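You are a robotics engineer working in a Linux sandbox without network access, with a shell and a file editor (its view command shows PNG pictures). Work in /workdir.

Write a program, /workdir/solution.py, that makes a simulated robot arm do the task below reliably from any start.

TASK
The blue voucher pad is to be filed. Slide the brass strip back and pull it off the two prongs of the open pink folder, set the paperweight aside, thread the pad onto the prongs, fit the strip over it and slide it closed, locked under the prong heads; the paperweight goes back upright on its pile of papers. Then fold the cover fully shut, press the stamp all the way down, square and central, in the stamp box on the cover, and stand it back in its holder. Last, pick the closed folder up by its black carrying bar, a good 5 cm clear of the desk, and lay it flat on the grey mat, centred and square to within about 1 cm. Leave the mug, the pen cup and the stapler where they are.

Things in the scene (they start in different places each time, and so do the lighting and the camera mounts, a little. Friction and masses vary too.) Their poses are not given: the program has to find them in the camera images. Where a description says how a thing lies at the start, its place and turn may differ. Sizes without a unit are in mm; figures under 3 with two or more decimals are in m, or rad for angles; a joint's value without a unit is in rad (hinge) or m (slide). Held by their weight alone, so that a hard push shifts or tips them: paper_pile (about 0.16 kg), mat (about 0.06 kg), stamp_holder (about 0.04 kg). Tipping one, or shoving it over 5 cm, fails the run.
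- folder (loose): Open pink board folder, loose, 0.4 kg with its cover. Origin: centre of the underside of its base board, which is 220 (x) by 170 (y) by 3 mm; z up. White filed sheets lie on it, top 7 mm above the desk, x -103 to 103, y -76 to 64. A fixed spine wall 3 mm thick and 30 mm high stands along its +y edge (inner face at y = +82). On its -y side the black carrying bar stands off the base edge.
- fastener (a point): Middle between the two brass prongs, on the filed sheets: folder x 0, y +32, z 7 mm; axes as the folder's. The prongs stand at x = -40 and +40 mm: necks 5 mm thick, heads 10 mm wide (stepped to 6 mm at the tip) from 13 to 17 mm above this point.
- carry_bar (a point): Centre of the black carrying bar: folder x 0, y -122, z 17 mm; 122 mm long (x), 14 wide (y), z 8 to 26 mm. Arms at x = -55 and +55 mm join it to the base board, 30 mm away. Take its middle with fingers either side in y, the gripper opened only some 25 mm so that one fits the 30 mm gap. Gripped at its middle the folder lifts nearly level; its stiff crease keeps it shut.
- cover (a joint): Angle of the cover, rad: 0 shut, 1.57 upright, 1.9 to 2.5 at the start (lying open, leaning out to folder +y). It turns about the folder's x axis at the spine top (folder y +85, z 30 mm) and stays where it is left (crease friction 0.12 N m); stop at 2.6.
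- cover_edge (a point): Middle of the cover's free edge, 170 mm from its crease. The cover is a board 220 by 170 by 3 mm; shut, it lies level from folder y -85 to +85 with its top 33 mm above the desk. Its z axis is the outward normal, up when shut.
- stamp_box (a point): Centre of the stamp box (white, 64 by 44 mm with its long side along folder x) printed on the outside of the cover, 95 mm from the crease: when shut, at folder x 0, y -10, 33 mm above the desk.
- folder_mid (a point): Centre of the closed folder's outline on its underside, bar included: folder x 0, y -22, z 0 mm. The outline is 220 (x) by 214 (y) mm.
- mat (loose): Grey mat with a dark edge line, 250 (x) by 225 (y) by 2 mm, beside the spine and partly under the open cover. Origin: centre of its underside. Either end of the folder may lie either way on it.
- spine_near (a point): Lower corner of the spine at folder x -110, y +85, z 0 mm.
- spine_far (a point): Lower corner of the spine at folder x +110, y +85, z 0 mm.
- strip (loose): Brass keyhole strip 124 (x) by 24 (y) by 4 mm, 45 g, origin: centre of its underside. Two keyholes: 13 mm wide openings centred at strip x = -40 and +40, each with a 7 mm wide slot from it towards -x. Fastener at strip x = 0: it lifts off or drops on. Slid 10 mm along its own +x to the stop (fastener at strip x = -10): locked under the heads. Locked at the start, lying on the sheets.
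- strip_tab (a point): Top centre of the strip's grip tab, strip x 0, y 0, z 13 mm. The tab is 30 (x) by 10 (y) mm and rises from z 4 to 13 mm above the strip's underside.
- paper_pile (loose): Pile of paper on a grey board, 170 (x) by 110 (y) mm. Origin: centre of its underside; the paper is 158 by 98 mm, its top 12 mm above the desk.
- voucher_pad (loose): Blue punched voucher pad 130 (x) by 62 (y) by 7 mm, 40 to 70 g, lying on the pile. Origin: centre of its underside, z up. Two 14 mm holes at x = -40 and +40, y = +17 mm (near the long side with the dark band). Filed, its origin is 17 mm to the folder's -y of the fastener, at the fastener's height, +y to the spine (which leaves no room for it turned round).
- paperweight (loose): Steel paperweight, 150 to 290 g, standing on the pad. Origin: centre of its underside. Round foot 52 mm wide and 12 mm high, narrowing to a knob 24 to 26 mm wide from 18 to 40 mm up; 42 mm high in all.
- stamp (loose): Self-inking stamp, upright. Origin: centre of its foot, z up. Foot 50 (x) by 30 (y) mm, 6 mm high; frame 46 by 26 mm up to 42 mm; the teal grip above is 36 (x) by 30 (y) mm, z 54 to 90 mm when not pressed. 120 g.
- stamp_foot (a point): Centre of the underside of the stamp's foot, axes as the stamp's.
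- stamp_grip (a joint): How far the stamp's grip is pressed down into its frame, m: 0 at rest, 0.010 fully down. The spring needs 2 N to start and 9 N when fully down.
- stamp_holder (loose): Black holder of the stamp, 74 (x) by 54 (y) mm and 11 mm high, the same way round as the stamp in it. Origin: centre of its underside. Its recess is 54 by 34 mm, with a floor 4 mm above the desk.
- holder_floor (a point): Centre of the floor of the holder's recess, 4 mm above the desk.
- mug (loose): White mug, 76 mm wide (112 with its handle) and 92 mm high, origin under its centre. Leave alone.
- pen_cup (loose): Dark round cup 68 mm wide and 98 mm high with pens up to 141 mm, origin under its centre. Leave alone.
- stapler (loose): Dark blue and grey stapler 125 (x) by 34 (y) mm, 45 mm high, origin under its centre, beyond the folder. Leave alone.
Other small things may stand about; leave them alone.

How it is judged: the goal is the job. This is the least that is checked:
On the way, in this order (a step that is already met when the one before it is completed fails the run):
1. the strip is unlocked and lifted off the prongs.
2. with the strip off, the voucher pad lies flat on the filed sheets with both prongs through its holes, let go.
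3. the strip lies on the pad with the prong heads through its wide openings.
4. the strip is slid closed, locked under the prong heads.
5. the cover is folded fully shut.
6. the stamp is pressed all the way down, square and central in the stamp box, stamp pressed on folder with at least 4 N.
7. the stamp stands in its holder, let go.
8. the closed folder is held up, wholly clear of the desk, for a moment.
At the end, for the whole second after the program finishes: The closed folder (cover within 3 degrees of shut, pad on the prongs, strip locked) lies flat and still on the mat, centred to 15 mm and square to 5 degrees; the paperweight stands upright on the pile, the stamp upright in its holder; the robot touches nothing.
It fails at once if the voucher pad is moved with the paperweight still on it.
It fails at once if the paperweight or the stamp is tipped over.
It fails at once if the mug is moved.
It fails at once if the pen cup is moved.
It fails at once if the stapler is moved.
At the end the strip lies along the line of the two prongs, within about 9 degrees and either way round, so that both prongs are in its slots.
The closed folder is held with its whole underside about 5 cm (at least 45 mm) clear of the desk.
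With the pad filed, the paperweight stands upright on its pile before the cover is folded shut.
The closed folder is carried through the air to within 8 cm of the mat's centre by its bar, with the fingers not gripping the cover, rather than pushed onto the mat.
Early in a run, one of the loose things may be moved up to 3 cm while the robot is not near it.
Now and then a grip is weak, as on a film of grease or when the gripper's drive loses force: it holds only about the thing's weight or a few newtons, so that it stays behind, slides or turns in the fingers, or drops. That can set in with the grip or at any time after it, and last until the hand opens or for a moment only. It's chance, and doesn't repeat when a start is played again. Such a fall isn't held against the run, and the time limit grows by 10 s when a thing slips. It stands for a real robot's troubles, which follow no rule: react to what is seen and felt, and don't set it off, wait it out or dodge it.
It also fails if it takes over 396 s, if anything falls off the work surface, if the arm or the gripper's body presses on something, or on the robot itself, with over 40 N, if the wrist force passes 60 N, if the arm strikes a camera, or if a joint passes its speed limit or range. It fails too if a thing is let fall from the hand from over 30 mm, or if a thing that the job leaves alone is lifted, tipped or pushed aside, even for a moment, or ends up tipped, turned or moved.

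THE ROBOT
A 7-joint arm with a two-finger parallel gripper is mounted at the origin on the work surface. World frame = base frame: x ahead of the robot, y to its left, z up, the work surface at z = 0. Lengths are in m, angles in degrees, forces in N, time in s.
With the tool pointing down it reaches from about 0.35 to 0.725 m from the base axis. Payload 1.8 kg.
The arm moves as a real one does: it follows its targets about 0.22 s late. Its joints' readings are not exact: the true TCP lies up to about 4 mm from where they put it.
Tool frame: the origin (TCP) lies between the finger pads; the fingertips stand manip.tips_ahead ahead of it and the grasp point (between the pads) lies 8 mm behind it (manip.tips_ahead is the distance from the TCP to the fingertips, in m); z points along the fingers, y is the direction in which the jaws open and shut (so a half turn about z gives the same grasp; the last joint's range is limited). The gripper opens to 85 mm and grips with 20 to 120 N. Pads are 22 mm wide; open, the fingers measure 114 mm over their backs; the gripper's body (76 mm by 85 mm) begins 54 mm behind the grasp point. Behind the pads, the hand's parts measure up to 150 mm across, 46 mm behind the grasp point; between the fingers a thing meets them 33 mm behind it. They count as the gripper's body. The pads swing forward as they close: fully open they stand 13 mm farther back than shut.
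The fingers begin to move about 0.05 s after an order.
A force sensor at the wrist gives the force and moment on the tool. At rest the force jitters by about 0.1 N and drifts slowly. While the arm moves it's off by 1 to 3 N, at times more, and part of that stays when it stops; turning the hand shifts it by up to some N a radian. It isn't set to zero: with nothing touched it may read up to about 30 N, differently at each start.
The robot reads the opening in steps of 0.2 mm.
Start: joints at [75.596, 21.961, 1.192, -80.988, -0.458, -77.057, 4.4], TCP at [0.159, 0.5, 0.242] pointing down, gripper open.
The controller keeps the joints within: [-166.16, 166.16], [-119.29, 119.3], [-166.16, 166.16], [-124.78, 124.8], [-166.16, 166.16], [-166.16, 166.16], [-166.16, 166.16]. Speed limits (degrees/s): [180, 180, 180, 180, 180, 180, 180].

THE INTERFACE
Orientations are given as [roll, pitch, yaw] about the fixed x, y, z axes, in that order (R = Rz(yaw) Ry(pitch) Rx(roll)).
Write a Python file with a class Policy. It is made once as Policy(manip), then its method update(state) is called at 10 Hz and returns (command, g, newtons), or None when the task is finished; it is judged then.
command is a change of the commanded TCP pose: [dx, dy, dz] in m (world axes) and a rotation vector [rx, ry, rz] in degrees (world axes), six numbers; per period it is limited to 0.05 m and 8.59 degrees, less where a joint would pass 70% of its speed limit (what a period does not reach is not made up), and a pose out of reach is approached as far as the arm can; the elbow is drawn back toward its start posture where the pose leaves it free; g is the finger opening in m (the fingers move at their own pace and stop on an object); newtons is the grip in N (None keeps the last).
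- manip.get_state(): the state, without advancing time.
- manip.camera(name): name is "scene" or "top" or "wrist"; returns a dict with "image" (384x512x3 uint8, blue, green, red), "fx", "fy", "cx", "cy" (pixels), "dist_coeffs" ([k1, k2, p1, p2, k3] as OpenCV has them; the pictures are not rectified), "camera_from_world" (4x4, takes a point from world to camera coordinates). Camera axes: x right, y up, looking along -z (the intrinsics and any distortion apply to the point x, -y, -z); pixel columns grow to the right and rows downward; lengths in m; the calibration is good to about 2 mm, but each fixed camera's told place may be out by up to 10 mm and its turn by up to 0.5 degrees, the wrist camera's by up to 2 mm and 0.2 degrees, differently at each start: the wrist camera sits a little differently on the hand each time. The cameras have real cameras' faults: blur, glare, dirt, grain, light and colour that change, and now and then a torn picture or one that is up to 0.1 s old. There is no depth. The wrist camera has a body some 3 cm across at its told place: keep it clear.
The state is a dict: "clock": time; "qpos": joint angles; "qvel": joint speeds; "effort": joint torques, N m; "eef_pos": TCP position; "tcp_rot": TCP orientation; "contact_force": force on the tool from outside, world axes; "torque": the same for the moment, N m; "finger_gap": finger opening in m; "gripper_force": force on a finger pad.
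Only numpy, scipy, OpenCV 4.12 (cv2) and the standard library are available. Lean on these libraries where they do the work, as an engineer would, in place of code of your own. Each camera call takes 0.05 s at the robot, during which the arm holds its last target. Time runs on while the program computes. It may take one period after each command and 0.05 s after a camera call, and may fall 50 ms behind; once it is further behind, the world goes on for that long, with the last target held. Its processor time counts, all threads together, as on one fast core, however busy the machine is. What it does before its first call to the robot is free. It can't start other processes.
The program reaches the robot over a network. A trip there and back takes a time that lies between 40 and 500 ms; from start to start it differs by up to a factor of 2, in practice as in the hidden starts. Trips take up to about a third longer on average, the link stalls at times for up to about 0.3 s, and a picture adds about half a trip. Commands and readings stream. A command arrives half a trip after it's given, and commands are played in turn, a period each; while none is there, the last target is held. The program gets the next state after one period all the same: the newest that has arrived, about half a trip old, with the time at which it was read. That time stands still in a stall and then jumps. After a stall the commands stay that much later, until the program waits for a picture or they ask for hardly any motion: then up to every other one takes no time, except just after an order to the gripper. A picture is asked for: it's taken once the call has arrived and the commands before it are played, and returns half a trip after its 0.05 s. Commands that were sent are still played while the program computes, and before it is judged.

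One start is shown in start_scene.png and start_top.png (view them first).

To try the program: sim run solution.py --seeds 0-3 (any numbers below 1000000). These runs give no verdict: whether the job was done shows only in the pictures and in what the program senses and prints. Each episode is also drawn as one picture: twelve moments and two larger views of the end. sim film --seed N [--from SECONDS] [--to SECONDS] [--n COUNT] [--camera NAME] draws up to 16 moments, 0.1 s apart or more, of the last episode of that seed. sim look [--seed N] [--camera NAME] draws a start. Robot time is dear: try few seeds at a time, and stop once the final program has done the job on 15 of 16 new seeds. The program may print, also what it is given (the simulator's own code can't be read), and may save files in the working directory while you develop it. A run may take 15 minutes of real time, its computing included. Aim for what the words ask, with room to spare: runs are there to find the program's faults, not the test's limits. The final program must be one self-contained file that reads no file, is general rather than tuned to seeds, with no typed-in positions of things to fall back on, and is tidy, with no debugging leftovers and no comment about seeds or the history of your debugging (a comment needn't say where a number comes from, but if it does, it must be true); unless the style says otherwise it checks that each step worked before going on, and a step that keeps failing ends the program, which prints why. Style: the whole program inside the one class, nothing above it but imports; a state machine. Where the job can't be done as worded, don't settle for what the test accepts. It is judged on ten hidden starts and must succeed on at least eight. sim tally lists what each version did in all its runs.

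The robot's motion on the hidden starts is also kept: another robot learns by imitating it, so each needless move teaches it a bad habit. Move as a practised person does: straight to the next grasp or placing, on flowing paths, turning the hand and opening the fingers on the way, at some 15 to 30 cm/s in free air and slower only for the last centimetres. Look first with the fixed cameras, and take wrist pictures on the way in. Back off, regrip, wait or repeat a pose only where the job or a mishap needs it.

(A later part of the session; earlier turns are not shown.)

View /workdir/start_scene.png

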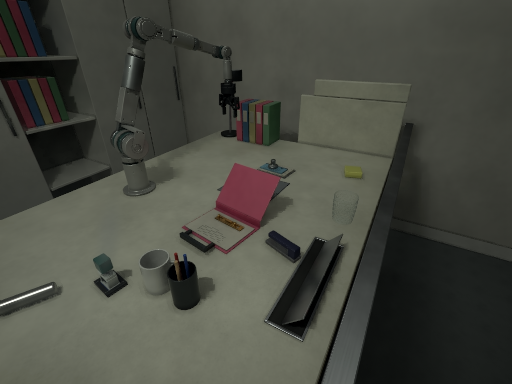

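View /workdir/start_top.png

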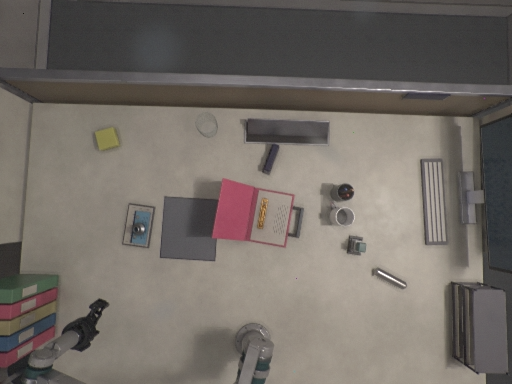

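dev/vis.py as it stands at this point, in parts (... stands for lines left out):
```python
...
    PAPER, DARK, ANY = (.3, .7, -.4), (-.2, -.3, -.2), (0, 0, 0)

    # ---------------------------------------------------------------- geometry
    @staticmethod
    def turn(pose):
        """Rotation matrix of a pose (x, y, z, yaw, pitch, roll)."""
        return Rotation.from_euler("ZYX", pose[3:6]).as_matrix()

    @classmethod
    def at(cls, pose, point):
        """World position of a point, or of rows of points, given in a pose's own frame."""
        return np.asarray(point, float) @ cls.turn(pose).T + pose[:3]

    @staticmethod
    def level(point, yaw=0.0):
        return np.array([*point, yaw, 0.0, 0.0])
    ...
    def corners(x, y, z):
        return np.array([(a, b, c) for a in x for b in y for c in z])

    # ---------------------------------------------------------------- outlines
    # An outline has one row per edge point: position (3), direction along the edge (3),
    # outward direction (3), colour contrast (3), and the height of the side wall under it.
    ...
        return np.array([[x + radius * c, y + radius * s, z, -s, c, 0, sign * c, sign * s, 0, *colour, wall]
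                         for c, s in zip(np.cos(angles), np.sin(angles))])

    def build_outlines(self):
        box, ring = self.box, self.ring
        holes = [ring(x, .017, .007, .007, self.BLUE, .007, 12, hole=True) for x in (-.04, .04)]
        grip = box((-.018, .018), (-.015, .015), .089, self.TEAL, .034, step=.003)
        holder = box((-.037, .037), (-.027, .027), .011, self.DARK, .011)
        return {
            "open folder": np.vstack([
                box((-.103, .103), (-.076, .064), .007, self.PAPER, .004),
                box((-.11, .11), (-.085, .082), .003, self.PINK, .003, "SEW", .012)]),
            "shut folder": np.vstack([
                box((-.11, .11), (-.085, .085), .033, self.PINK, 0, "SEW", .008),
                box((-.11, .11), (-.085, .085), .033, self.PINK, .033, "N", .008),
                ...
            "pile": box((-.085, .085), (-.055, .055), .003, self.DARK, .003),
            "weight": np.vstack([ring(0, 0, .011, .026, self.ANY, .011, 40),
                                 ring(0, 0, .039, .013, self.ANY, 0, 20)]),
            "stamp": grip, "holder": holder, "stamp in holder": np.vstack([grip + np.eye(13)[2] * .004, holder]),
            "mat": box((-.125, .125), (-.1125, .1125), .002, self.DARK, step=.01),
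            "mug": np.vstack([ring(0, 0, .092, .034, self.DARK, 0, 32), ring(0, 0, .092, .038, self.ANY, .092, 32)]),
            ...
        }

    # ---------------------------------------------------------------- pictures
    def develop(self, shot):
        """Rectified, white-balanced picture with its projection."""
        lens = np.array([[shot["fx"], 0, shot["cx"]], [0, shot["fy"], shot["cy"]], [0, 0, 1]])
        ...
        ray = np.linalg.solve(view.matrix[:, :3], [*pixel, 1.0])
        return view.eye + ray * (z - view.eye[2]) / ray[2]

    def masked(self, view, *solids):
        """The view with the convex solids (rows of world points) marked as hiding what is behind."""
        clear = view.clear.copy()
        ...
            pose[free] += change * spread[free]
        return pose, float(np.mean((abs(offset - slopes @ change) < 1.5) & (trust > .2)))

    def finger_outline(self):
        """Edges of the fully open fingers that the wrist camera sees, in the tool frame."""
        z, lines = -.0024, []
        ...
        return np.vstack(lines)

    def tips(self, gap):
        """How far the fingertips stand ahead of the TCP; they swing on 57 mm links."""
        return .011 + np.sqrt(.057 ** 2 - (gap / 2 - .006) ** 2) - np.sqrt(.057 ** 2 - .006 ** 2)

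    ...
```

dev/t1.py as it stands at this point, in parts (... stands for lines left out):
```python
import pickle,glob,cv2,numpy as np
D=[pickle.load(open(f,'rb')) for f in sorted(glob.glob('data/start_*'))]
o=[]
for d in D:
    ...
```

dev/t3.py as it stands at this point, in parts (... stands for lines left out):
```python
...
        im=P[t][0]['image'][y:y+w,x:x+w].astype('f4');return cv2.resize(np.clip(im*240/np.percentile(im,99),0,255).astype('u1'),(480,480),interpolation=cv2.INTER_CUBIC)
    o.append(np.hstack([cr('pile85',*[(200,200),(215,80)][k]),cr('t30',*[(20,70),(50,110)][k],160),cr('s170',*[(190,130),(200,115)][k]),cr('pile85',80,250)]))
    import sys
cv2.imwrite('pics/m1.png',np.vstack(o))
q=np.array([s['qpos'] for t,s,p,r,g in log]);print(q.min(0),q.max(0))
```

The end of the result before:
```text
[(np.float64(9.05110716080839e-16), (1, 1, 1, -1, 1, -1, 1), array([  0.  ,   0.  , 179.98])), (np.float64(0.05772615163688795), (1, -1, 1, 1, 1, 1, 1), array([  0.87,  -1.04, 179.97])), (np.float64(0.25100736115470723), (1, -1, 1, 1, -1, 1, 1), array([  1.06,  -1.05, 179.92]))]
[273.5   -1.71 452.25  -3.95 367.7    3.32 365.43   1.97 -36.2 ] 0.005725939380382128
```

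```bash
cd /workdir; cat > solution.py <<'E'
from collections import Counter
from types import SimpleNamespace

import cv2
import numpy as np
from scipy.ndimage import gaussian_filter1d
from scipy.spatial.transform import Rotation


class Policy:
    """Files the voucher pad, shuts and stamps the folder, and lays it on the mat.

    A state machine. Each state is a generator that yields one command a period and returns the
    name of the next state, or raises Trouble, which leads to that state's retry state.

    A pose is (x, y, z, yaw, pitch, roll) in m and rad. The hand's frame is the tool frame turned
    half round its x axis, so that z is up when the fingers point down; the camera is on its +x side.
    Things are found by fitting their known outlines to the edges in a picture.
    """

    class Trouble(Exception):
        """A step did not work."""

    PERIOD = 0.1
    MAX_FAILURES = 4
    FAST, MEDIUM, SLOW = 0.26, 0.15, 0.06
    TURN_RATE = np.radians(60)
    FLIP = np.diag([1.0, -1.0, -1.0])
    UP = np.array([0, 0, 1.0, 0, 0, 0])
    ALL_TURNS = np.radians(np.arange(-180, 180, 7.5))

    # Colour contrasts as weights on (blue, green, red): higher inside a thing than around it.
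    PINK, BLUE, BRASS, TEAL = (0, -1, 1), (1, 0, -1), (-1, 0, 1), (0, 1, -1)
    PAPER, DARK, ANY = (.3, .7, -.4), (-.2, -.3, -.2), (0, 0, 0)

    # Per thing: width between the fingers, opening to come in with, grip force, and the place
    # of the fingertips in the thing's frame.
    GRASPS = {
        "strip": SimpleNamespace(width=.010, opening=.024, newtons=40, tips=(.003, 0, .0055)),
        "weight": SimpleNamespace(width=.025, opening=.046, newtons=30, tips=(0, 0, .021)),
        "pad": SimpleNamespace(width=.062, opening=.075, newtons=40, tips=(.004, 0, .0015)),
        "stamp": SimpleNamespace(width=.030, opening=.046, newtons=50, tips=(0, 0, .063)),
        "folder": SimpleNamespace(width=.014, opening=.026, newtons=115, tips=(0, -.122, .006)),
    }

    def __init__(self, manip):
        self.manip = manip
        self.outlines = self.build_outlines()
        self.states = {  # name: (state, state to go on with after trouble)
            "survey": (self.survey, "survey"),
            "take strip": (self.take_strip, "search"),
            "free strip": (self.free_strip, "take strip"),
            "park strip": (self.park_strip, "take strip"),
            "take weight": (self.take_weight, "search"),
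            "park weight": (self.park_weight, "take weight"),
            "take pad": (self.take_pad, "search"),
            "thread pad": (self.thread_pad, "search"),
            "fit strip": (self.fit_strip, "take strip"),
            "lock strip": (self.lock_strip, "take strip"),
            "return weight": (self.return_weight, "take weight"),
            "shut cover": (self.shut_cover, "shut cover"),
            "take stamp": (self.take_stamp, "search"),
            "press stamp": (self.press_stamp, "take stamp"),
            "return stamp": (self.return_stamp, "take stamp"),
            "take folder": (self.take_folder, "take folder"),
            "lay folder": (self.lay_folder, "take folder"),
            "search": (self.search, "search"),
        }
        self.poses = {}             # where each thing is believed to be
        self.unsure = set()         # things that may have moved since they were last seen
        self.cover = None           # angle of the cover
        self.aside = None           # free place for the paperweight, in the pile's frame
        self.filed = self.stamped = False
        self.wanted = None          # the thing being fetched or carried
        self.held = None            # its pose in the hand, while it is gripped
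        self.hand = None            # commanded pose of the hand
        self.actual = None          # measured pose of the hand
        self.syncs = 0
        self.gap, self.newtons = .085, 40
        self.told_mount = self.mount = None
        self.state = self.wrench = self.tare = None
        self.machine = self.run()

    def update(self, state):
        self.sense(state)
        return next(self.machine, None)

    def run(self):
        name, failures = "survey", Counter()
        while name != "done":
            state, retry = self.states[name]
            try:
                name = yield from state()
            except self.Trouble as trouble:
                failures[name] += 1
                print(f"{self.state['clock']:.1f} s, {name}: {trouble}")
                yield from self.let_go()
                if failures[name] >= self.MAX_FAILURES:
                    print(f"Stopping: '{name}' failed {failures[name]} times, last because {trouble}.")
                    return
                name = retry
        print(f"The job is done after {self.state['clock']:.1f} s.")

    def require(self, condition, complaint):
        if not condition:
            raise self.Trouble(complaint)

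    # ================================================================ states

    def survey(self):
        """Calibrate the wrist camera and find the folder and the pile from above."""
        self.hand = self.actual.copy()
        self.calibrate_wrist()
        view = self.develop(self.manip.camera("top"))
        folder = self.find_open_folder(view)
        self.cover = self.find_cover(view, folder)
        view = self.masked(view, self.folder_solid(folder))
        pad = self.discover(view, "pad", self.BLUE, .025, .012)
        pile = self.locate(view, "pile", self.level([*pad[:2], 0], pad[3]), .03, .3, step=.003)
        self.aside = self.free_place(view, pile)
        strip = self.compose(folder, self.level([0, .032, .007]))
        self.poses.update(folder=folder, strip=strip, pile=pile, pad=pad, weight=pad + .007 * self.UP)
        yield from ()
        return "take strip"

    def take_strip(self):
        """Grip the strip by its tab, wherever it lies."""
        self.wanted = "strip"
        folder = self.poses["folder"]
        spot = self.relative(folder, self.poses["strip"])
        yaw = self.facing(self.poses["strip"])
        over = self.at(folder, [spot[0], min(spot[1], .01), .09])
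        yield from self.travel(self.level(over, yaw), self.GRASPS["strip"].opening)
        pad_in_place = yield from self.observe(self.see_strip)
        if self.filed and not pad_in_place:
            self.filed, self.wanted = False, "pad"
            raise self.Trouble("the pad does not lie flat on the prongs")
        spot = self.relative(self.poses["folder"], self.poses["strip"])
        on_prongs = self.on_prongs(spot)
        if not self.filed and not on_prongs and spot[1] + .062 * abs(np.sin(spot[3])) < -.05:
            return "take weight"
        yield from self.pick("strip")
        if self.filed:
            return "lock strip" if on_prongs else "fit strip"
        return "free strip" if on_prongs else "park strip"

    def free_strip(self):
        """Slide the wide openings under the prong heads and lift the strip off."""
        folder = self.poses["folder"]
        spot = self.relative(folder, self.carried())
        slide = self.hand - [*self.turn(folder)[:, 0] * spot[0], 0, 0, 0] + .0005 * self.UP
        yield from self.move((slide, .025), (slide, .2), (slide + .003 * self.UP, .02),
                             (slide + .028 * self.UP, self.SLOW), blend=.3)
        yield from self.observe(self.see_fastener)
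        self.require(self.poses["folder"][2] < folder[2] + .004, "the strip has caught on a prong")
        return "park strip"

    def park_strip(self):
        """Lay the strip on the sheets, clear of where the pad goes."""
        goal = self.hand_for(self.strip_pose([0, -.057, .0075]))
        height = max(self.hand[2], goal[2] + .026)
        yield from self.move((self.at_height(self.hand, height), self.SLOW),
                             (self.at_height(goal, height), self.MEDIUM), (goal, self.SLOW), blend=.5)
        yield from self.release()
        return "take weight"

    def take_weight(self):
        """Grip the paperweight by its knob."""
        self.wanted = "weight"
        yaw = self.pad_yaw() if not self.filed else self.facing(self.poses["pile"])
        yield from self.travel(self.level([*self.poses["weight"][:2], .115], yaw), self.GRASPS["weight"].opening)
        yield from self.observe(self.see_weight)
        self.poses["weight"][3] = yaw if self.filed else self.pad_yaw()
        yield from self.pick("weight", self.poses["weight"][3])
        return "return weight" if self.filed else "park weight"

    def park_weight(self):
        """Stand the paperweight on the desk beside the pile."""
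        yield from self.shift_weight(self.at(self.poses["pile"], self.aside))
        return "take pad"

    def take_pad(self):
        """Grip the pad across its width."""
        self.wanted = "pad"
        if "pad" in self.unsure:
            over = self.level(self.poses["pad"][:3] + [0, 0, .09], self.pad_yaw())
            yield from self.travel(over, self.GRASPS["pad"].opening)
            yield from self.observe(lambda view: self.see(view, "pad", .03, .15, depth=.006, tilt=.15))
            if self.pad_in_place():
                self.filed = True
                return "take strip"
        yield from self.pick("pad", self.pad_yaw())
        return "thread pad"

    def thread_pad(self):
        """Carry the pad over the cover and lower it onto the prongs."""
        def filed_pose():
            return self.compose(self.poses["folder"], self.level([0, .015, .007]))

        yield from self.travel(self.hand_for(filed_pose()) + .03 * self.UP, rise=.025, radius=.07)
        yield from self.thread(filed_pose, .017)
        yield from self.release()
        self.filed = True
        return "take strip"

    def fit_strip(self):
        """Lower the strip's wide openings over the prong heads, onto the pad."""
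        def open_pose():
            return self.strip_pose([0, .032, .014])

        over = self.hand_for(open_pose()) + .022 * self.UP
        height = max(over[2], self.hand[2] + .012)
        yield from self.move((self.at_height(self.hand, height), .1), (self.at_height(over, height), self.MEDIUM),
                             blend=.5)
        yield from self.thread(open_pose, .010)
        return "lock strip"

    def lock_strip(self):
        """Slide the strip to its stop under the prong heads."""
        def slid():
            spot = self.relative(self.poses["folder"], self.carried())
            return spot[0] * np.cos(spot[3])

        for _ in range(3):
            along = self.turn(self.carried())[:, 0] * [1, 1, 0]
            yield from self.move((self.hand + [*along * (.0108 - slid()), 0, 0, 0], .022), blend=.3)
            yield from self.observe(self.see_fastener)
            if slid() > .0088:
                break
        self.require(slid() > .0088 and self.on_prongs(self.relative(self.poses["folder"], self.carried())),
                     "the strip is not locked")
        yield from self.release()
        return "take weight"

    def return_weight(self):
        """Stand the paperweight on the middle of the pile, and see that it stands there."""
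        middle = self.at(self.poses["pile"], [0, 0, .012])
        yield from self.shift_weight(middle)
        yield from self.move((self.hand + .06 * self.UP, self.MEDIUM))
        yield from self.observe(self.see_weight)
        self.require(np.linalg.norm(self.poses["weight"][:2] - middle[:2]) < .02, "the weight is not on the pile")
        return "shut cover"

    def shut_cover(self):
        """Push the cover round its crease with the shut fingers, and press it home."""
        self.wanted = None
        yield from self.observe(self.see_desk, "top")
        folder = self.poses["folder"]
        angles = np.linspace(self.cover + .22, .07, 18)
        for lean in np.radians([30, 22, 15, 8, 0]):
            arc = [self.push_pose(angle, lean) for angle in angles]
            if all(self.reachable(pose) for pose in arc):
                break
        entry = arc[0] + [*self.turn(folder) @ [0, .025, .02], 0, 0, 0]
        yield from self.travel(entry, 0.0, then=[(pose, self.MEDIUM) for pose in arc[:-1]] + [(arc[-1], self.SLOW)],
                               avoid_cover=self.relative(folder, self.hand)[1] < self.relative(folder, entry)[1])
        self.cover = 0.0
        self.tare = self.wrench.copy()
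        shut = self.push_pose(0, lean)
        yield from self.creep(shut - .003 * self.UP, .02, 4, lead=.004)
        self.require(self.actual[2] < shut[2] + .004, "something holds the cover up")
        return "take stamp"

    def take_stamp(self):
        """Grip the stamp, and on the way in see from above that the cover is shut and where the mat is."""
        self.wanted = "stamp"
        stamp = self.poses["stamp"]
        yield from self.travel(self.level(stamp[:3] + [0, 0, .175], self.facing(stamp)), self.GRASPS["stamp"].opening)
        yield from self.observe(self.see_stamp)
        if "mat" not in self.poses:
            yield from self.observe(self.see_mat, "top")
        yield from self.pick("stamp")
        return "return stamp" if self.stamped else "press stamp"

    def press_stamp(self):
        """Stand the stamp in the box on the cover and press until it is felt to bottom."""
        def in_box():
            return self.aligned(self.compose(self.poses["folder"], self.level([0, -.01, .033])), self.carried())

        yield from self.carry_stamp(in_box())
        yield from self.observe(self.see_stamp_over_cover)
        standing = self.hand_for(in_box())
        yield from self.move((standing + .008 * self.UP, self.SLOW), (standing - .004 * self.UP, .03), blend=.3)
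        free = yield from self.creep(standing - .0105 * self.UP, .02, 14)
        if free:
            free = yield from self.creep(standing - .018 * self.UP, .003, 14)
        yield from self.hold(2)
        self.require(not free, "the stamp slides in the fingers")
        self.require(self.actual[2] < standing[2] - .007, "the stamp stopped short")
        self.stamped = True
        self.held[2] += max(0.0, standing[2] - .012 - self.actual[2])
        return "return stamp"

    def return_stamp(self):
        """Stand the stamp in the recess of its holder."""
        def in_holder():
            return self.aligned(self.poses["holder"] + .004 * self.UP, self.carried())

        yield from self.carry_stamp(in_holder())
        yield from self.thread(in_holder, .007, self.see_stamp_over_holder)
        yield from self.release()
        return "take folder"

    def take_folder(self):
        """Grip the carrying bar and hold the folder up clear of the desk."""
        self.wanted = "folder"
        folder = self.poses["folder"]
        over = self.level(self.at(folder, [0, -.10, .17]), self.facing(folder))
        yield from self.travel(over, self.GRASPS["folder"].opening)
        yield from self.observe(self.see_bar)
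        grasp = self.bar_grasp()
        yield from self.move((grasp + .145 * self.UP, self.MEDIUM), (grasp + .035 * self.UP, self.MEDIUM),
                             (grasp, self.SLOW))
        yield from self.grip("folder")
        rest = self.poses["folder"][2]
        yield from self.move((self.hand + .015 * self.UP, self.SLOW), (self.hand + .085 * self.UP, self.MEDIUM))
        yield from self.observe(self.see_held_folder)
        underside = self.at(self.carried(), self.corners((-.11, .11), (-.085, .085), [0]))
        self.require(underside[:, 2].min() > rest + .052, "the folder sags in the fingers")
        return "lay folder"

    def lay_folder(self):
        """Carry the folder to the mat, lay it down, and see that it lies centred and square."""
        goal = self.hand_for(self.on_mat())
        height = self.hand[2]
        away = self.hand + .25 * (self.at_height(goal, height) - self.hand) * [1, 1, 0, 0, 0, 0]
        yield from self.move((away, .2), (self.at_height(goal, height), .2),
                             (goal + .025 * self.UP, .1), (goal + .003 * self.UP, .04))
        yield from self.creep(goal, .015, 9)
        yield from self.release()
        yield from self.move((self.hand + .04 * self.UP, .1), (self.hand + .15 * self.UP, .2))
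        yield from self.observe(self.see_result)
        error = self.relative(self.on_mat(), self.poses["folder"])
        self.require(np.hypot(*error[:2]) < .008 and abs(error[3]) < np.radians(3), "the folder lies off centre")
        return "done"

    def search(self):
        """Look from high up for a thing that is not where it was expected."""
        name = self.wanted
        guess = self.poses[name]
        yield from self.travel(self.level([*guess[:2], .24], self.hand[3]), self.GRASPS[name].opening)
        view = yield from self.look()
        if name == "weight":
            pose = self.locate(view, name, self.level([*guess[:2], .01]), .12, step=.004, least=.4)
        else:
            colour, size = {"pad": (self.BLUE, .025), "strip": (self.BRASS, .015), "stamp": (self.TEAL, .012)}[name]
            pose = self.discover(view, name, colour, size, .01, depth=.01)
        self.poses[name] = pose if name == "pad" else self.aligned(pose, guess)
        self.unsure.add(name)
        return "take " + name

    # ================================================================ handling

    def pick(self, name, yaw=None):
        """Come down on a thing and grip it."""
        thing, grasp = self.poses[name], self.GRASPS[name]
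        yaw = self.facing(thing) if yaw is None else yaw
        frame = self.aligned(thing, self.level(thing[:3], yaw))
        goal = self.compose(frame, self.level(np.add(grasp.tips, [0, 0, self.tips(grasp.width)])))
        over = goal + .03 * self.UP
        if np.linalg.norm(self.hand[:2] - goal[:2]) > .03 and self.hand[2] < over[2] + .03:
            yield from self.travel(over, grasp.opening, then=[(goal, self.SLOW)])
        else:
            yield from self.move((over, self.MEDIUM), (goal, self.SLOW))
        yield from self.grip(name)

    def grip(self, name):
        """Close the fingers and check by their opening that the thing is between them."""
        grasp = self.GRASPS[name]
        yield from self.hold(2)
        self.gap, self.newtons = 0.0, grasp.newtons
        for _ in range(25):
            before = self.state
            yield from self.hold(1)
            gap = self.state["finger_gap"]
            still = self.state["clock"] > before["clock"] and abs(gap - before["finger_gap"]) < .0005
            if still and (gap < grasp.width + .003 or self.state["gripper_force"] > 10):
                break
        self.unsure.add(name)
        self.require(abs(gap - grasp.width) < .003, f"the fingers closed to {gap * 1000:.0f} mm on the {name}")
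        self.held = self.relative(self.actual, self.poses[name])
        if name != "folder":
            self.held[[1, 3]] = 0.0, np.pi * round(self.held[3] / np.pi)

    def release(self):
        """Open the fingers where the thing now rests."""
        yield from self.hold(2)
        self.poses[self.wanted], self.held = self.carried(), None
        self.unsure.discard(self.wanted)
        self.gap = self.GRASPS[self.wanted].opening
        yield from self.hold(3)

    def let_go(self):
        """After trouble: put down whatever is still held, open the fingers and draw back."""
        name = self.wanted
        if self.held is not None:
            thing = self.carried()
            drop = thing[2] - self.surface(thing)
            try:
                if drop > 0:
                    yield from self.creep(self.hand - drop * self.UP, .04, 6, lead=.008)
                yield from self.move((self.at_height(self.hand, max(self.hand[2], self.actual[2])), self.SLOW))
                yield from self.release()
            except self.Trouble as trouble:
                print(trouble)
        if name is not None:
            self.unsure.add(name)
            if self.gap == 0:
                self.gap = self.GRASPS[name].opening
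                yield from self.hold(3)
        if self.hand[2] < .12:
            yield from self.move((self.hand + .03 * self.UP, .1), blend=.3)

    def thread(self, seat, depth, measure=None):
        """Lower the held thing into a seat that it enters for the last `depth`, sighting it first."""
        for _ in range(3):
            yield from self.observe(measure or self.see_fastener)
            goal = self.hand_for(seat()) + .0003 * self.UP
            yield from self.move((goal + (depth + .006) * self.UP, self.SLOW), (goal + (depth + .002) * self.UP, .02),
                                 blend=.3)
            yield from self.creep(goal, .025, 5)
            if self.actual[2] < goal[2] + .002:
                return
            print(f"{self.state['clock']:.1f} s: the {self.wanted} caught on the way down")
            yield from self.move((goal + (depth + .012) * self.UP, self.SLOW), blend=.3)
        raise self.Trouble(f"the {self.wanted} does not go down into place")

    def shift_weight(self, place):
        """Carry the paperweight low to a place and stand it there."""
        goal = self.hand + [*(place - self.carried()[:3]), 0, 0, 0]
        height = self.hand[2] - self.carried()[2] + self.poses["pile"][2] + (.035 if self.filed else .042)
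        yield from self.move((self.at_height(self.hand, height), .1), (self.at_height(goal, height), self.MEDIUM),
                             (goal + .015 * self.UP, .1), (goal + .001 * self.UP, .04), blend=.5)
        yield from self.release()

    def carry_stamp(self, seat):
        """Carry the stamp to a little above a seat."""
        yield from self.travel(self.hand_for(seat) + .03 * self.UP, rise=.025, hang=-self.held[2], radius=.035)

    def push_pose(self, angle, lean):
        """Hand pose with the shut fingertips on the outside of the cover, near its edge."""
        radial, normal = np.array([0, -np.cos(angle), np.sin(angle)]), np.array([0, np.sin(angle), np.cos(angle)])
        roll = -lean * np.interp(angle, (0, 1.9), (.4, 1))
        stand_off = .003 + .008 * np.sin(min(abs(angle + roll), np.pi / 2))
        tip = np.array([0, .085, .03]) + .148 * radial + stand_off * normal
        frame = self.compose(self.poses["folder"], np.array([*tip, 0, 0, roll]))
        return self.aligned(self.compose(frame, self.level([0, 0, self.tips(0)])), self.level(frame[:3], self.facing(frame)))

    def bar_grasp(self):
        """Hand pose on the bar: upright at its middle, or leaning along it to keep off a neighbour."""
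        folder, grasp, obstacles = self.poses["folder"], self.GRASPS["folder"], self.neighbours()
        fingers = [(0, s * y, z, r) for s in (-1, 1) for y, z, r in (
            (.018, 0, .012), (.022, .02, .014), (.036, .04, .014), (.045, .055, .009), (.052, .069, .009),
            (.059, .083, .009), (.045, .091, .01))]
        balls = np.array(fingers + [(0, 0, .105, .043), (0, 0, .14, .043), (.083, 0, .13, .024), (.055, 0, .14, .024)])
        options = []
        for shift in (0, -.01, .01, -.02, .02):
            for pitch in np.radians([0, -10, 10, -18, 18, -26, 26, -34, 34]):
                centre = np.add(grasp.tips, [shift, 0, .011 + .003 * abs(np.sin(pitch))])
                pose = self.compose(folder, np.array([*centre, 0, pitch, 0]))
                pose = self.aligned(pose, self.level(pose[:3], self.facing(folder)))
                at_mat = self.compose(self.on_mat(), self.relative(folder, pose))
                points = self.at(pose, balls[:, :3])
                aside = np.linalg.norm(points[:, None, :2] - obstacles[:, :2], axis=2) - obstacles[:, 2]
                room = np.hypot(np.maximum(aside, 0), np.maximum(points[:, 2:] - obstacles[:, 3], 0)) - balls[:, 3:]
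                if self.reachable(pose + .145 * self.UP) and self.reachable(at_mat + .15 * self.UP):
                    options.append((min(room.min(), .013) - .06 * abs(shift) - .003 * abs(pitch), room.min(), pose))
        self.require(options, "the bar or the mat is out of reach")
        _, room, pose = max(options, key=lambda option: option[0])
        self.require(room > .002, "there is no room for the hand at the bar")
        return pose

    # ================================================================ what is where

    def carried(self):
        return self.compose(self.hand, self.held)

    def hand_for(self, pose):
        """The hand pose that puts the held thing at a pose."""
        return self.compose(pose, self.relative(self.held, np.zeros(6)))

    def strip_pose(self, point):
        """The held strip along the line of the prongs, at a point of the folder."""
        return self.aligned(self.compose(self.poses["folder"], self.level(point)), self.carried())

    def on_prongs(self, spot):
        """Whether a strip at this pose in the folder's frame is down on both prongs."""
        return (abs(spot[0]) < .015 and abs(spot[1] - .032) < .005 and abs(self.wrap(spot[3], np.pi)) < .1
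                and spot[2] < (.0175 if self.filed else .012))

    def pad_in_place(self):
        spot = self.relative(self.poses["folder"], self.poses["pad"])
        return np.hypot(spot[0], spot[1] - .015) < .006 and abs(spot[3]) < .13 and spot[2] < .0105

    def pad_yaw(self):
        """The hand's yaw on the pad, such that it faces outward when the pad is filed."""
        pad, folder = self.poses["pad"], self.poses["folder"]
        yaw = pad[3] + self.facing(folder) - folder[3]
        return yaw if abs(self.wrap(yaw - np.arctan2(pad[1], pad[0]))) < 2.6 else yaw + np.pi

    def on_mat(self):
        """The folder's pose when it lies centred on the mat."""
        folder = self.poses["folder"]
        return self.compose(self.aligned(self.poses["mat"], folder), self.level([0, .022, .002]))

    def surface(self, pose):
        """Height of what lies under the wanted thing at a pose."""
        def over(name, half_x, half_y):
            spot = self.relative(self.poses[name], pose)
            return name != self.wanted and abs(spot[0]) < half_x and abs(spot[1]) < half_y

        if over("pad", .065, .031) and self.cover:
            return self.poses["pad"][2] + .007
        if over("pile", .085, .055):
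            return self.poses["pile"][2] + .012
        if over("folder", .11, .085):
            return self.poses["folder"][2] + (.007 if self.cover else .033)
        if "holder" in self.poses and over("holder", .02, .02):
            return self.poses["holder"][2] + .004
        return self.poses["pile" if self.wanted == "weight" else "folder"][2]

    def neighbours(self):
        """The tall things on the desk as upright cylinders: x, y, radius, top."""
        parts = {"pen cup": [(0, .034, .098), (0, .036, .141)], "mug": [(0, .038, .092), (.047, .012, .08), (.064, .012, .08)],
                 "stamp": [(-.008, .018, .091), (.008, .018, .091)], "weight": [(0, .026, .042)]}
        return np.array([(*self.at(self.poses[name], [x, 0, 0])[:2], radius, self.poses[name][2] + top)
                         for name in parts if name in self.poses and (name != self.wanted or self.held is None)
                         for x, radius, top in parts[name]]).reshape(-1, 4)

    def cover_points(self, angle, xs, radii):
        """Points on the cover in the folder's frame."""
        return np.array([(x, .085 - r * np.cos(angle), .03 + r * np.sin(angle)) for x in xs for r in radii])

    def folder_solid(self, folder):
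        base = self.corners((-.125, .125), (-.135, .09), [0])
        return self.at(folder, np.vstack([base, self.cover_points(self.cover, (-.125, .125), (0, .185))]))

    # ================================================================ motion

    def sense(self, state):
        self.state = state
        turn = Rotation.from_euler("xyz", state["tcp_rot"], degrees=True).as_matrix() @ self.FLIP
        self.actual = self.pose_of(state["eef_pos"], turn)
        self.wrench = np.concatenate([state["contact_force"], state["torque"]])

    def command(self, pose):
        """One period toward a pose; notices when the held thing leaves the fingers."""
        turn = Rotation.from_matrix(self.turn(pose) @ self.turn(self.hand).T).as_rotvec(degrees=True)
        change, self.hand = np.concatenate([pose[:3] - self.hand[:3], turn]), pose.copy()
        yield change, self.gap, self.newtons
        if self.held is not None and self.state["finger_gap"] < self.GRASPS[self.wanted].width - .004:
            lost, self.held = self.compose(self.actual, self.held), None
            self.poses[self.wanted] = self.level([*lost[:2], self.surface(lost)], lost[3])
            raise self.Trouble(f"the {self.wanted} has slipped out of the fingers")

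    def hold(self, periods):
        for _ in range(periods):
            yield from self.command(self.hand)

    def move(self, *legs, blend=.6, gap=None):
        """Flow through (pose, speed) legs with rounded corners; a leg that goes nowhere lasts `speed` s.

        The fingers take the opening `gap` after the first leg.
        """
        poses, times = [self.unwound(self.hand)], [0.0]
        for pose, speed in legs:
            poses.append(self.unwound(pose))
            change = poses[-1] - poses[-2]
            duration = max(np.linalg.norm(change[:3]) / speed, np.linalg.norm(change[3:]) / self.TURN_RATE)
            times.append(times[-1] + (duration if change.any() or len(poses) == 2 else speed) + 1e-6)
        window = np.hanning(int(blend * 100) + 1)
        clock = np.arange(-blend, times[-1] + blend + self.PERIOD + .01, .01)
        path = np.stack([np.convolve(np.interp(clock, times, axis), window / window.sum(), "valid")
                         for axis in np.transpose(poses)], axis=1)
        for tick, pose in enumerate(path[10::10]):
            if gap is not None and (tick + 1) * self.PERIOD > times[1] + blend / 2:
                self.gap = gap
            yield from self.command(pose)
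        self.gap = self.gap if gap is None else gap

    def travel(self, goal, gap=None, rise=0.0, hang=.011, radius=.035, then=(), avoid_cover=True):
        """Go to a goal by the lowest arch that clears things; the load hangs `hang` under the TCP."""
        start, goal = self.unwound(self.hand + rise * self.UP), self.unwound(goal)
        line = start + np.linspace(0, 1, 41)[:, None] * (goal - start)
        obstacles = self.neighbours()
        if avoid_cover:
            cover = self.at(self.poses["folder"], self.cover_points(self.cover, np.linspace(-.1, .1, 7), np.linspace(0, .17, 7)))
            obstacles = np.vstack([obstacles, np.insert(cover, 2, .01, axis=1)])
        room = np.linalg.norm(line[:, None, :2] - obstacles[:, :2], axis=2) - obstacles[:, 2]
        floor = np.maximum(line[:, 2], hang + .06 if np.linalg.norm(goal[:2] - start[:2]) > .16 else 0)
        for reach, below in ((radius, hang), (.07, -.045), (.1, -.11)):
            floor = np.maximum(floor, np.max((room < reach + .02) * (obstacles[:, 3] + below + .03), axis=1, initial=0))
        line[:, 2], arch = floor, [0]
        while arch[-1] < len(line) - 1:
            slopes = (floor[arch[-1] + 1:] - floor[arch[-1]]) / np.arange(1, len(line) - arch[-1])
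            arch.append(len(line) - 1 - np.argmax(slopes[::-1] > slopes.max() - 1e-9))
        legs = [(line[0], self.MEDIUM)] + [(line[i], self.FAST) for i in arch[1:]]
        if floor[-1] > goal[2] + 1e-6:
            legs.append((goal, self.MEDIUM))
        yield from self.move(*legs, *then, gap=gap)

    def creep(self, goal, speed, limit, lead=.006):
        """Go down to a goal, never far ahead of the measured height; False if a force stops the hand."""
        start, goal = self.unwound(self.hand), self.unwound(goal)
        length, done, waited = start[2] - goal[2], 0.0, 0
        while waited < 8:
            if self.wrench[2] - self.tare[2] > limit:
                return False
            reached = start[2] - self.actual[2]
            if done >= length and reached > length - .001:
                break
            step = np.clip(min(length, reached + lead) - done, 0, speed * self.PERIOD)
            done, waited = done + step + 1e-9, 0 if step > 1e-5 else waited + 1
            yield from self.command(start + (goal - start) * min(1.0, done / length))
        return True

    def reachable(self, pose):
        """Whether the wrist, 0.365 m behind the TCP, is within the arm's span from the shoulder."""
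        return .41 < np.linalg.norm(self.at(pose, [0, 0, .365]) - [0, 0, .273]) < .805

    def tips(self, gap):
        """How far the fingertips stand ahead of the TCP; they swing on 57 mm links."""
        return self.manip.tips_ahead + np.sqrt(.057 ** 2 - (gap / 2 - .006) ** 2) - np.sqrt(.057 ** 2 - .006 ** 2)

    # ================================================================ sightings

    def calibrate_wrist(self):
        """Find where the wrist camera really sits from where it sees the open fingers."""
        view = self.develop(self.manip.camera("wrist"))
        self.sense(self.manip.get_state())
        self.told_mount = np.linalg.inv(self.frame_of(self.actual)) @ view.frame
        self.place_camera(view, self.told_mount)
        shift, quality = self.fit(view, self.outlines["fingers"], np.zeros(6), [.002] * 3 + [0] * 3, (8, 5, 3, 3))
        self.require(quality > .8, "the fingers do not show clearly in the wrist picture")
        self.mount = self.frame_of(-shift) @ self.told_mount

    def look(self):
        """Wrist picture with the hand at rest; also zeroes the force and trims the commanded pose."""
        yield from self.hold(3)
        view = self.develop(self.manip.camera("wrist"))
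        self.sense(self.manip.get_state())
        hand = view.frame @ np.linalg.inv(self.told_mount)
        self.place_camera(view, hand @ self.mount)
        view.hand = self.pose_of(hand[:3, 3], hand[:3, :3])
        self.tare = self.wrench.copy()
        error = self.unwound(self.actual) - self.unwound(self.hand)
        self.syncs = 1 if np.linalg.norm(error[:3]) > .003 else self.syncs + 1
        self.hand = self.hand + error / min(self.syncs, 5)
        return self.masked(view, *[self.at(view.hand, solid) for solid in self.hand_solids(self.state["finger_gap"])])

    def observe(self, measure, camera="wrist"):
        """Apply a measurement to a fresh picture, taking another if it does not work out."""
        for tries_left in (2, 1, 0):
            view = (yield from self.look()) if camera == "wrist" else self.develop(self.manip.camera(camera))
            try:
                return measure(view)
            except self.Trouble:
                if not tries_left:
                    raise

    def see(self, view, name, radius, swing=0.0, outline=None, **options):
        """Update a thing's pose from a picture."""
        guess = self.poses[name]
        self.poses[name] = self.locate(view, outline or name, guess, radius, swing, **options)
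        self.unsure.discard(name)
        return self.poses[name]

    def see_open_folder(self, view, radius, swing):
        """Update the folder's pose, and with it that of the things that lie on it."""
        before = self.poses["folder"]
        after = self.see(view, "folder", radius, swing, "open folder", depth=.005)
        for name in ("strip", "pad"):
            spot = self.relative(before, self.poses[name])
            if abs(spot[0]) < .11 and abs(spot[1]) < .085:
                self.poses[name] = self.compose(after, spot)
        return after

    def see_strip(self, view):
        """Sight the folder and the strip; returns whether the pad lies filed."""
        folder = self.see_open_folder(view, .05, .15)
        if "strip" in self.unsure:
            guess = self.poses["strip"]
            self.poses["strip"] = self.aligned(self.see(view, "strip", .05, .5, depth=.005, tilt=.1), guess)
        else:
            strip = self.see(view, "strip", .016, step=.002)
            spot = self.relative(folder, strip)
            if not self.filed and self.on_prongs(spot) and abs(abs(spot[0]) - .01) < .0015:
                side = np.sign(spot[0])
                self.poses["strip"] = self.compose(folder, self.level([.01 * side, .032, .007], np.arccos(side)))
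        if self.filed:
            self.see(view, "pad", .01, depth=.004, step=.002, least=.4)
        return self.filed and self.pad_in_place()

    def see_held(self, view, spread, least=.5):
        """Update the held thing's pose in the hand, where the jaws let it shift and turn only in their plane."""
        name = self.wanted
        local = SimpleNamespace(**vars(view))
        self.place_camera(local, self.mount)
        guess = self.scan(local, self.outlines[name], self.held, .008, [0], .002)[0]
        guess[1] = self.held[1]
        held, quality = max((self.fit(local, self.outlines[name], start, spread) for start in (self.held, guess)),
                            key=lambda result: round(result[1], 1))
        self.require(quality > least, f"the {name} is not where it should be in the fingers")
        self.held = held
        return self.compose(view.hand, held)

    def see_fastener(self, view):
        """Sight the held pad or strip and the folder under it in one picture."""
        pad = self.wanted == "pad"
        pose = self.see_held(view, [.004, .0003, .002, .003, .03, 0] if pad else [.004, .0001, .0002, .001, .004, 0])
        half = np.array([.067, .033] if pad else [.064, .014])
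        solid = self.corners((-half[0], half[0]), (-half[1], half[1]), (0, .008))
        self.see_open_folder(self.masked(view, self.at(pose, solid)), .035 if pad else .008, .1 if pad else 0)

    def see_weight(self, view):
        if not self.filed and "weight" not in self.unsure:
            before = self.poses["pad"]
            pad = self.see(view, "pad", .055, .2, depth=.003)
            guess = self.compose(pad, self.relative(before, self.poses["pile"]))
            self.poses["pile"] = self.locate(view, "pile", guess, .012, .05, depth=.002, step=.002, least=.3)
            self.poses["weight"] = pad + .007 * self.UP
        self.see(view, "weight", .045, step=.002, least=.35)
        if abs(self.surface(self.poses["weight"]) - self.poses["weight"][2]) > .003:
            self.poses["weight"][2] = self.surface(self.poses["weight"])
            self.see(view, "weight", .016, step=.002, least=.35)

    def see_desk(self, view):
        """From above: the cover's angle, and the stamp and the cups relative to the folder."""
        folder = self.poses["folder"]
        seen = self.locate(view, "open folder", self.level([*folder[:2], 0], folder[3]), .04, .1, least=.4)
        self.cover = self.find_cover(view, seen)
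        if "stamp" in self.poses:
            return
        view = self.masked(view, self.folder_solid(seen),
                           self.at(seen, self.corners((-.5, .5), (.1, .9), [0])))
        found = {"holder": self.discover(view, "stamp in holder", self.TEAL, .012, 0, top=.085)}
        last = self.at(found["holder"], self.corners((-.035, .035), (-.025, .025), (0, .07)))
        for name in ("pen cup", "mug"):
            view = self.masked(view, last)
            guess = self.scan(view, self.outlines[name], self.level(self.at(seen, [0, -.35, 0])), .33, [0], .005)[0]
            found[name] = self.locate(view, name, guess, 0, least=.4)
            last = self.at(found[name], self.outlines[name][:, :3] * [1.15, 1.15, 1])
            last = np.vstack([last, last * [1, 1, 0]])
        found["mug"] = self.scan(view, self.outlines["handle"], found["mug"], 0, self.ALL_TURNS, .003)[0]
        for name, pose in found.items():
            self.poses[name] = self.compose(folder, self.relative(seen, pose))
        self.poses["stamp"] = self.poses["holder"] + .004 * self.UP

    def see_stamp(self, view):
        if "stamp" in self.unsure:
            self.poses["stamp"][2] = self.surface(self.poses["stamp"])
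            self.see(view, "stamp", .04, .3, step=.002)
        else:
            holder = self.see(view, "holder", .045, .3, "stamp in holder", step=.003)
            self.poses["stamp"] = holder + .004 * self.UP

    def see_mat(self, view):
        """From above: that the cover is shut, and where the mat lies relative to the folder."""
        folder = self.poses["folder"]
        seen = self.locate(view, "shut folder", self.level([*folder[:2], 0], folder[3]), .05, .15, least=.6)
        view = self.masked(view, self.at(seen, self.corners((-.115, .115), (-.135, .088), (0, .033))))
        middle = self.level(self.at(seen, [0, .27, 0]), seen[3])
        guess = self.scan(view, self.outlines["mat"], middle, .23, self.ALL_TURNS[::2] / 2, .01)[0]
        mat = max((self.fit(view, self.outlines["mat"], self.scan(view, self.outlines["mat"], guess + [0, 0, 0, turn, 0, 0],
                                                                  .024, np.arange(-2, 3) * .04, .004)[0],
                            [.01, .01, 0, .1, 0, 0], (3, 2, 2)) for turn in (0, np.pi / 2)), key=lambda result: result[1])
        self.require(mat[1] > .7, "the mat is not to be seen")
        self.mat_spot = self.relative(seen, mat[0])
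        self.poses["mat"] = self.compose(folder, self.mat_spot)

    def see_shut_folder(self, view, radius, swing):
        return self.see(view, "folder", radius, swing, "shut folder", depth=.003)

    def see_stamp_in_hand(self, view):
        """Sight the held stamp; returns the view of what it leaves uncovered."""
        pose = self.see_held(view, [.002, .0002, .004, .002, .05, 0], least=.3)
        return self.masked(view, self.at(pose, self.corners((-.027, .027), (-.017, .017), (0, .09))))

    def see_stamp_over_cover(self, view):
        folder = self.see_shut_folder(self.see_stamp_in_hand(view), .04, .15)
        self.poses["mat"] = self.compose(folder, self.mat_spot)

    def see_stamp_over_holder(self, view):
        self.see(self.see_stamp_in_hand(view), "holder", .006, step=.002, least=.4)

    def see_bar(self, view):
        """Sight the shut folder and whichever of its tall neighbours are in view."""
        unsure = "folder" in self.unsure
        self.see_shut_folder(view, .1 if unsure else .02, .4 if unsure else .05)
        for name in ("pen cup", "mug"):
            guess = self.scan(view, self.outlines[name], self.poses[name], .012, [0], .002)[0]
            pose, quality = self.fit(view, self.outlines[name], guess, [.005, .005, 0, 0, 0, 0])
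            if quality > .6:
                self.poses[name] = pose

    def see_held_folder(self, view):
        guess = self.compose(view.hand, self.held)
        pose, quality = self.fit(view, self.outlines["shut folder"], guess, [.003, .003, .003, .02, .05, .1], (14, 8, 5, 3, 3))
        self.require(quality > .5, "the folder has turned in the fingers")
        self.held = self.relative(view.hand, pose)

    def see_result(self, view):
        folder = self.see_shut_folder(view, .02, .1)
        view = self.masked(view, self.at(folder, self.corners((-.112, .112), (-.087, .087), (0, .033))),
                           self.at(folder, self.corners((-.064, .064), (-.132, -.085), (0, .027))))
        pose, quality = self.fit(view, self.outlines["mat"], self.poses["mat"], [.01, .01, 0, .05, 0, 0], (14, 8, 4, 3))
        if quality > .6:
            self.poses["mat"] = pose

    def find_open_folder(self, view):
        """The folder from above: its white sheets lie on the side away from the pinkest place, the cover."""
        pink = self.peaks(view, self.PINK, .06, .02)[0]
        guess = self.scan(view, self.outlines["open folder"], self.level([*pink[:2], 0]), .19,
                          self.ALL_TURNS[::2] / 2, .009)[0]
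        if self.relative(guess, self.level(pink))[1] < 0:
            guess[3] += np.pi
        return self.locate(view, "open folder", guess, .02, .08)

    def find_cover(self, view, folder):
        """The cover angle at which its outline lies best on the edge of the pink."""
        angles, scores = np.arange(0, 2.65, .025), []
        for angle in angles:
            a, b, c, d = self.cover_points(angle, (-.11, .11), (.03, .17))
            outline = np.vstack([self.line(a, b, (-1, 0, 0), self.PINK, count=6), self.line(c, d, (1, 0, 0), self.PINK, count=6),
                                 self.line(b, d, b - a, self.PINK, count=14)])
            _, pixels, normals = self.silhouette(view, outline, folder)
            inside, outside = (self.sample(view.image, (pixels + k * normals)[:, None]) @ self.PINK for k in (-1.2, 1.2))
            scores.append(np.mean(inside - outside))
        self.require(max(scores) > .04, "the cover is not to be seen")
        return angles[np.argmax(scores)]

    def free_place(self, view, pile):
        """A patch of bare desk close to the pile, in the pile's frame."""
        grey = cv2.GaussianBlur(view.image.mean(axis=2), (0, 0), 1.0)
        disc = np.vstack([self.ring(0, 0, 0, radius, self.ANY)[:, :3] for radius in (.01, .02, .03, .04, .048)])
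        places = [(x, y, 0) for x in (-.05, 0, .05) for y in (-.118, .118)]
        places += [(x, y, 0) for x in (-.148, .148) for y in (-.05, 0, .05)]

        def cost(place):
            world = self.at(pile, place)
            pixels = self.project(view, world + disc)[:, None]
            shades, hidden = self.sample(grey, pixels), not self.sample(view.clear, pixels, cv2.INTER_NEAREST).all()
            out_of_reach = not .40 < np.hypot(*world[:2]) < .70
            return (np.ptp(shades) / shades.mean() + .5 * max(0, .85 - shades.mean()) + hidden + out_of_reach
                    + np.linalg.norm(place) + .2 * np.hypot(*world[:2]))

        return np.array(min(places, key=cost))

    # ================================================================ outline fitting

    def locate(self, view, outline, guess, radius, swing=0.0, depth=0.0, tilt=0.0, step=.004, least=.5):
        """Pose of an outline within `radius` and `swing` of a guess; `depth` and `tilt` free those too."""
        shape = self.outlines[outline]
        if radius:
            count = int(np.ceil(swing / .1))
            guess = self.scan(view, shape, guess, radius, np.linspace(-swing, swing, 2 * count + 1), step)[0]
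        reaches = (3, 2, 2) if view.eye[2] > 1 else (8, 5, 3, 3)
        turn = .1 if swing or outline in ("strip", "pad", "open folder", "holder") else 0
        pose, quality = self.fit(view, shape, guess, [.01, .01, depth, turn, tilt, tilt], reaches)
        self.require(quality > least, f"the {outline} is not to be seen")
        return pose

    def discover(self, view, outline, colour, size, z, top=None, depth=0.0):
        """Pose of a thing anywhere in view, starting from the patches of its colour."""
        found = [self.scan(view, self.outlines[outline], self.level([*point[:2], z]), 1.6 * size, self.ALL_TURNS, .004)
                 for point in self.peaks(view, colour, size, top or z, 2)]
        return self.locate(view, outline, max(found, key=lambda result: result[1])[0], 0, .1, depth)

    def peaks(self, view, colour, size, z, count=1):
        """Middles of the strongest patches of a colour and size within the arm's reach."""
        image = cv2.GaussianBlur(view.image, (0, 0), .8)
        tint = image @ np.float32(colour) / (image.mean(axis=2) + .3) * view.clear
        sigma = size * view.lens[0, 0] / (view.eye[2] - z)
        tint = cv2.GaussianBlur(tint, (0, 0), sigma) - cv2.GaussianBlur(tint, (0, 0), 2 * sigma)
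        rows, columns = np.indices(tint.shape)[:, ::2, ::2]
        rays = np.dstack([columns, rows, np.ones_like(rows)]) @ np.linalg.inv(view.matrix[:, :3]).T
        points = view.eye + rays * (z - view.eye[2]) / rays[..., 2:]
        reach = np.hypot(points[..., 0], points[..., 1])
        tint = np.where((reach > .3) & (reach < .8) & (points[..., 0] > .2) & (view.clear[::2, ::2] > 0), tint[::2, ::2], -1)
        found = []
        for _ in range(count):
            found.append(points.reshape(-1, 3)[tint.argmax()])
            tint[np.linalg.norm(points - found[-1], axis=2) < 3 * size] = -1
        return found

#VISION
    # ================================================================ models
    # An outline has one row per edge point: position (3), direction along the edge (3),
    # outward direction (3), colour contrast (3), and the height of the side wall under it.

    def build_outlines(self):
        box, ring, line = self.box, self.ring, self.line
        holes = [ring(x, .017, .007, .007, self.BLUE, .007, 12, hole=True) for x in (-.04, .04)]
        holder = box((-.037, .037), (-.027, .027), .011, self.DARK, .011)
        fingers = [edge for s in (-1, 1) for edge in (
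            line((.0088, s * .0436, .0024), (.0088, s * .0486, .0024), (1, 0, -1), self.DARK, count=6),
            line((.005, s * .0426, .0024), (-.007, s * .0426, .0024), (0, -s, 0), self.DARK),
            line((-.011, s * .0426, .0064), (-.011, s * .0426, .0244), (0, -s, 0), self.DARK))]
        return {
            "fingers": np.vstack(fingers),
            "open folder": np.vstack([
                box((-.103, .103), (-.076, .064), .007, self.PAPER, .004),
                box((-.11, .11), (-.085, .082), .003, self.PINK, .003, "SEW", .012)]),
            "shut folder": np.vstack([
                box((-.11, .11), (-.085, .085), .033, self.PINK, 0, "SEW", .008),
                box((-.11, .11), (-.085, .085), .033, self.PINK, .033, "N", .008),
                box((-.032, .032), (-.032, .012), .033, self.PAPER, step=.005)]),
            "strip": box((-.062, .062), (-.012, .012), .004, self.BRASS, .004, step=.004),
            "pad": np.vstack([
                box((-.065, .065), (-.031, .031), .007, self.BLUE, .007, "S", .005),
                box((-.065, .065), (-.031, .024), .007, self.BLUE, .007, "EW", .004),
                box((-.065, .065), (-.031, .031), .007, self.DARK, .007, "N", .005), *holes]),
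            "pile": np.vstack([box((-.085, .085), (-.055, .055), .003, self.DARK, .003, step=.01),
                               box((-.079, .079), (-.049, .049), .012, self.PAPER, 0, step=.01)]),
            "weight": np.vstack([ring(0, 0, .011, .026, self.ANY, .011, 40), ring(0, 0, .039, .013, self.ANY, 0, 20)]),
            "stamp": box((-.018, .018), (-.015, .015), .089, self.TEAL, .034, step=.003),
            "holder": holder,
            "stamp in holder": np.vstack([holder, box((-.018, .018), (-.015, .015), .093, self.TEAL, .034, step=.003)]),
            "mat": box((-.125, .125), (-.1125, .1125), .002, self.DARK, step=.01),
            "mug": np.vstack([ring(0, 0, .092, .034, self.DARK, 0, 32), ring(0, 0, .092, .038, self.ANY, .092, 16)]),
            "handle": box((.042, .073), (-.005, .005), .072, self.ANY, sides="NS"),
            "pen cup": ring(0, 0, .098, .034, self.DARK, .098, 32),
        }

    def hand_solids(self, gap):
        """What the hand hides from its camera, as convex solids in the hand's frame."""
        tip, inner, solids = -self.tips(gap), gap / 2 - .001, [self.corners((-.014, .014), (-.04, .04), (.062, .07))]
        for s in (-1, 1):
            solids += [self.corners((-.012, .012), (s * inner, s * (inner + .016)), (tip, tip + .04)),
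                       np.vstack([self.corners((-.016, .016), (s * inner, s * (inner + .028)), [tip + .038]),
                                  self.corners((-.016, .016), (s * .012, s * .072), [.068])])]
        return solids

#SHAPES
    # ================================================================ poses

    @staticmethod
    def level(point, yaw=0.0):
        return np.array([*point, yaw, 0.0, 0.0])

    @staticmethod
    def at_height(pose, z):
        return np.array([*pose[:2], z, *pose[3:]])

    @staticmethod
    def wrap(angle, period=2 * np.pi):
        return (angle + period / 2) % period - period / 2

    @staticmethod
    def turn(pose):
        return Rotation.from_euler("ZYX", pose[3:]).as_matrix()

    @staticmethod
    def pose_of(point, turn):
        return np.concatenate([point, Rotation.from_matrix(turn).as_euler("ZYX")])

    def frame_of(self, pose):
        return np.vstack([np.column_stack([self.turn(pose), pose[:3]]), [0, 0, 0, 1]])

    def at(self, pose, points):
        """World position of a point, or of rows of points, given in a pose's own frame."""
        return np.asarray(points, float) @ self.turn(pose).T + pose[:3]

    def compose(self, base, pose):
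        return self.pose_of(self.at(base, pose[:3]), self.turn(base) @ self.turn(pose))

    def relative(self, base, pose):
        return self.pose_of((pose[:3] - base[:3]) @ self.turn(base), self.turn(base).T @ self.turn(pose))

    def aligned(self, pose, like):
        """A pose, or the same turned half round, whichever heads more nearly as `like` does."""
        return pose if np.cos(pose[3] - like[3]) >= 0 else self.compose(pose, self.level([0, 0, 0], np.pi))

    def facing(self, pose):
        """A thing's yaw, or its opposite, whichever points away from the robot."""
        outward = np.arctan2(pose[1], pose[0])
        return outward + self.wrap(pose[3] - outward, np.pi)

    def unwound(self, pose):
        """A hand pose with its yaw counted within the last joint's range."""
        outward = np.arctan2(pose[1], pose[0])
        return np.array([*pose[:3], outward + self.wrap(pose[3] - outward), *pose[4:]])
E
python3 - <<'E'
v=open('/workdir/dev/vis.py').read();s=open('/workdir/solution.py').read()
def cut(a,b): return v[v.index(a):v.index(b)]
scan=cut('    def scan(','    def finger_outline')
pics=cut('    def develop(','    @staticmethod\n    def back_project')+cut('    def masked(','    def scan(')
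shapes=cut('    @staticmethod\n    def line(','    def build_outlines')+cut('    @staticmethod\n    def corners','    # ---------------------------------------------------------------- outlines')
s=s.replace('#VISION\n',scan+'    # ================================================================ pictures\n\n'+pics).replace('#SHAPES\n',shapes)
open('/workdir/solution.py','w').write(s)
E
cat > dev/t7.py <<'E'
from util import *
sys.path.insert(0,'.')
from solution import Policy
from types import SimpleNamespace as NS
D=[pickle.load(open(f,'rb')) for f in sorted(glob.glob('data/start_*'))]
ims=[]
for i,d in enumerate(D):
    m=NS(tips_ahead=.011,camera=lambda n:d[n],get_state=lambda:d['state'])
    p=Policy(m);p.sense(d['state']);t=time.process_time()
    v=p.develop(d['top']);im=canvas(v,2)
    try:
        list(p.survey());t1=time.process_time();p.see_desk(p.develop(d['top2']));t2=time.process_time()
        print(i,'%.2f %.2f'%(t1-t,t2-t1),p.cover,p.aside)
    except p.Trouble as e: print(i,e)
    for n,o in dict(folder='open folder',pad='pad',pile='pile',holder='stamp in holder',mug='mug').items():
        if n in p.poses: draw(p,im,v,p.outlines[o],p.poses[n],2)
    if 'mug' in p.poses:
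        draw(p,im,v,p.outlines['handle'],p.poses['mug'],2,(0,0,255));draw(p,im,v,p.outlines['pen cup'],p.poses['pen cup'],2,(255,0,0))
        p.poses['mat']=p.level([.55,.2,0]);
        try: print('   bar',mm(p.relative(p.poses['folder'],p.bar_grasp())),[mm(p.relative(p.poses['folder'],p.poses[n]))[:2]+[0,122] for n in ('pen cup','mug','stamp')])
        except p.Trouble as e: print(e)
    if 'pile' in p.poses:
        draw(p,im,v,p.outlines['weight'],p.level(p.at(p.poses['pile'],p.aside)),2,(0,0,255))
        a,b=p.cover_points(p.cover,(-.11,.11),[.17]);draw(p,im,v,p.line(a,b,(0,1,0),p.PINK),p.poses['folder'],2,(255,0,0))
    ims.append(im[280:590,180:800])
sheet(ims,3,'pics/m1.png')
E
OMP_NUM_THREADS=1 python3 dev/t7.py
```

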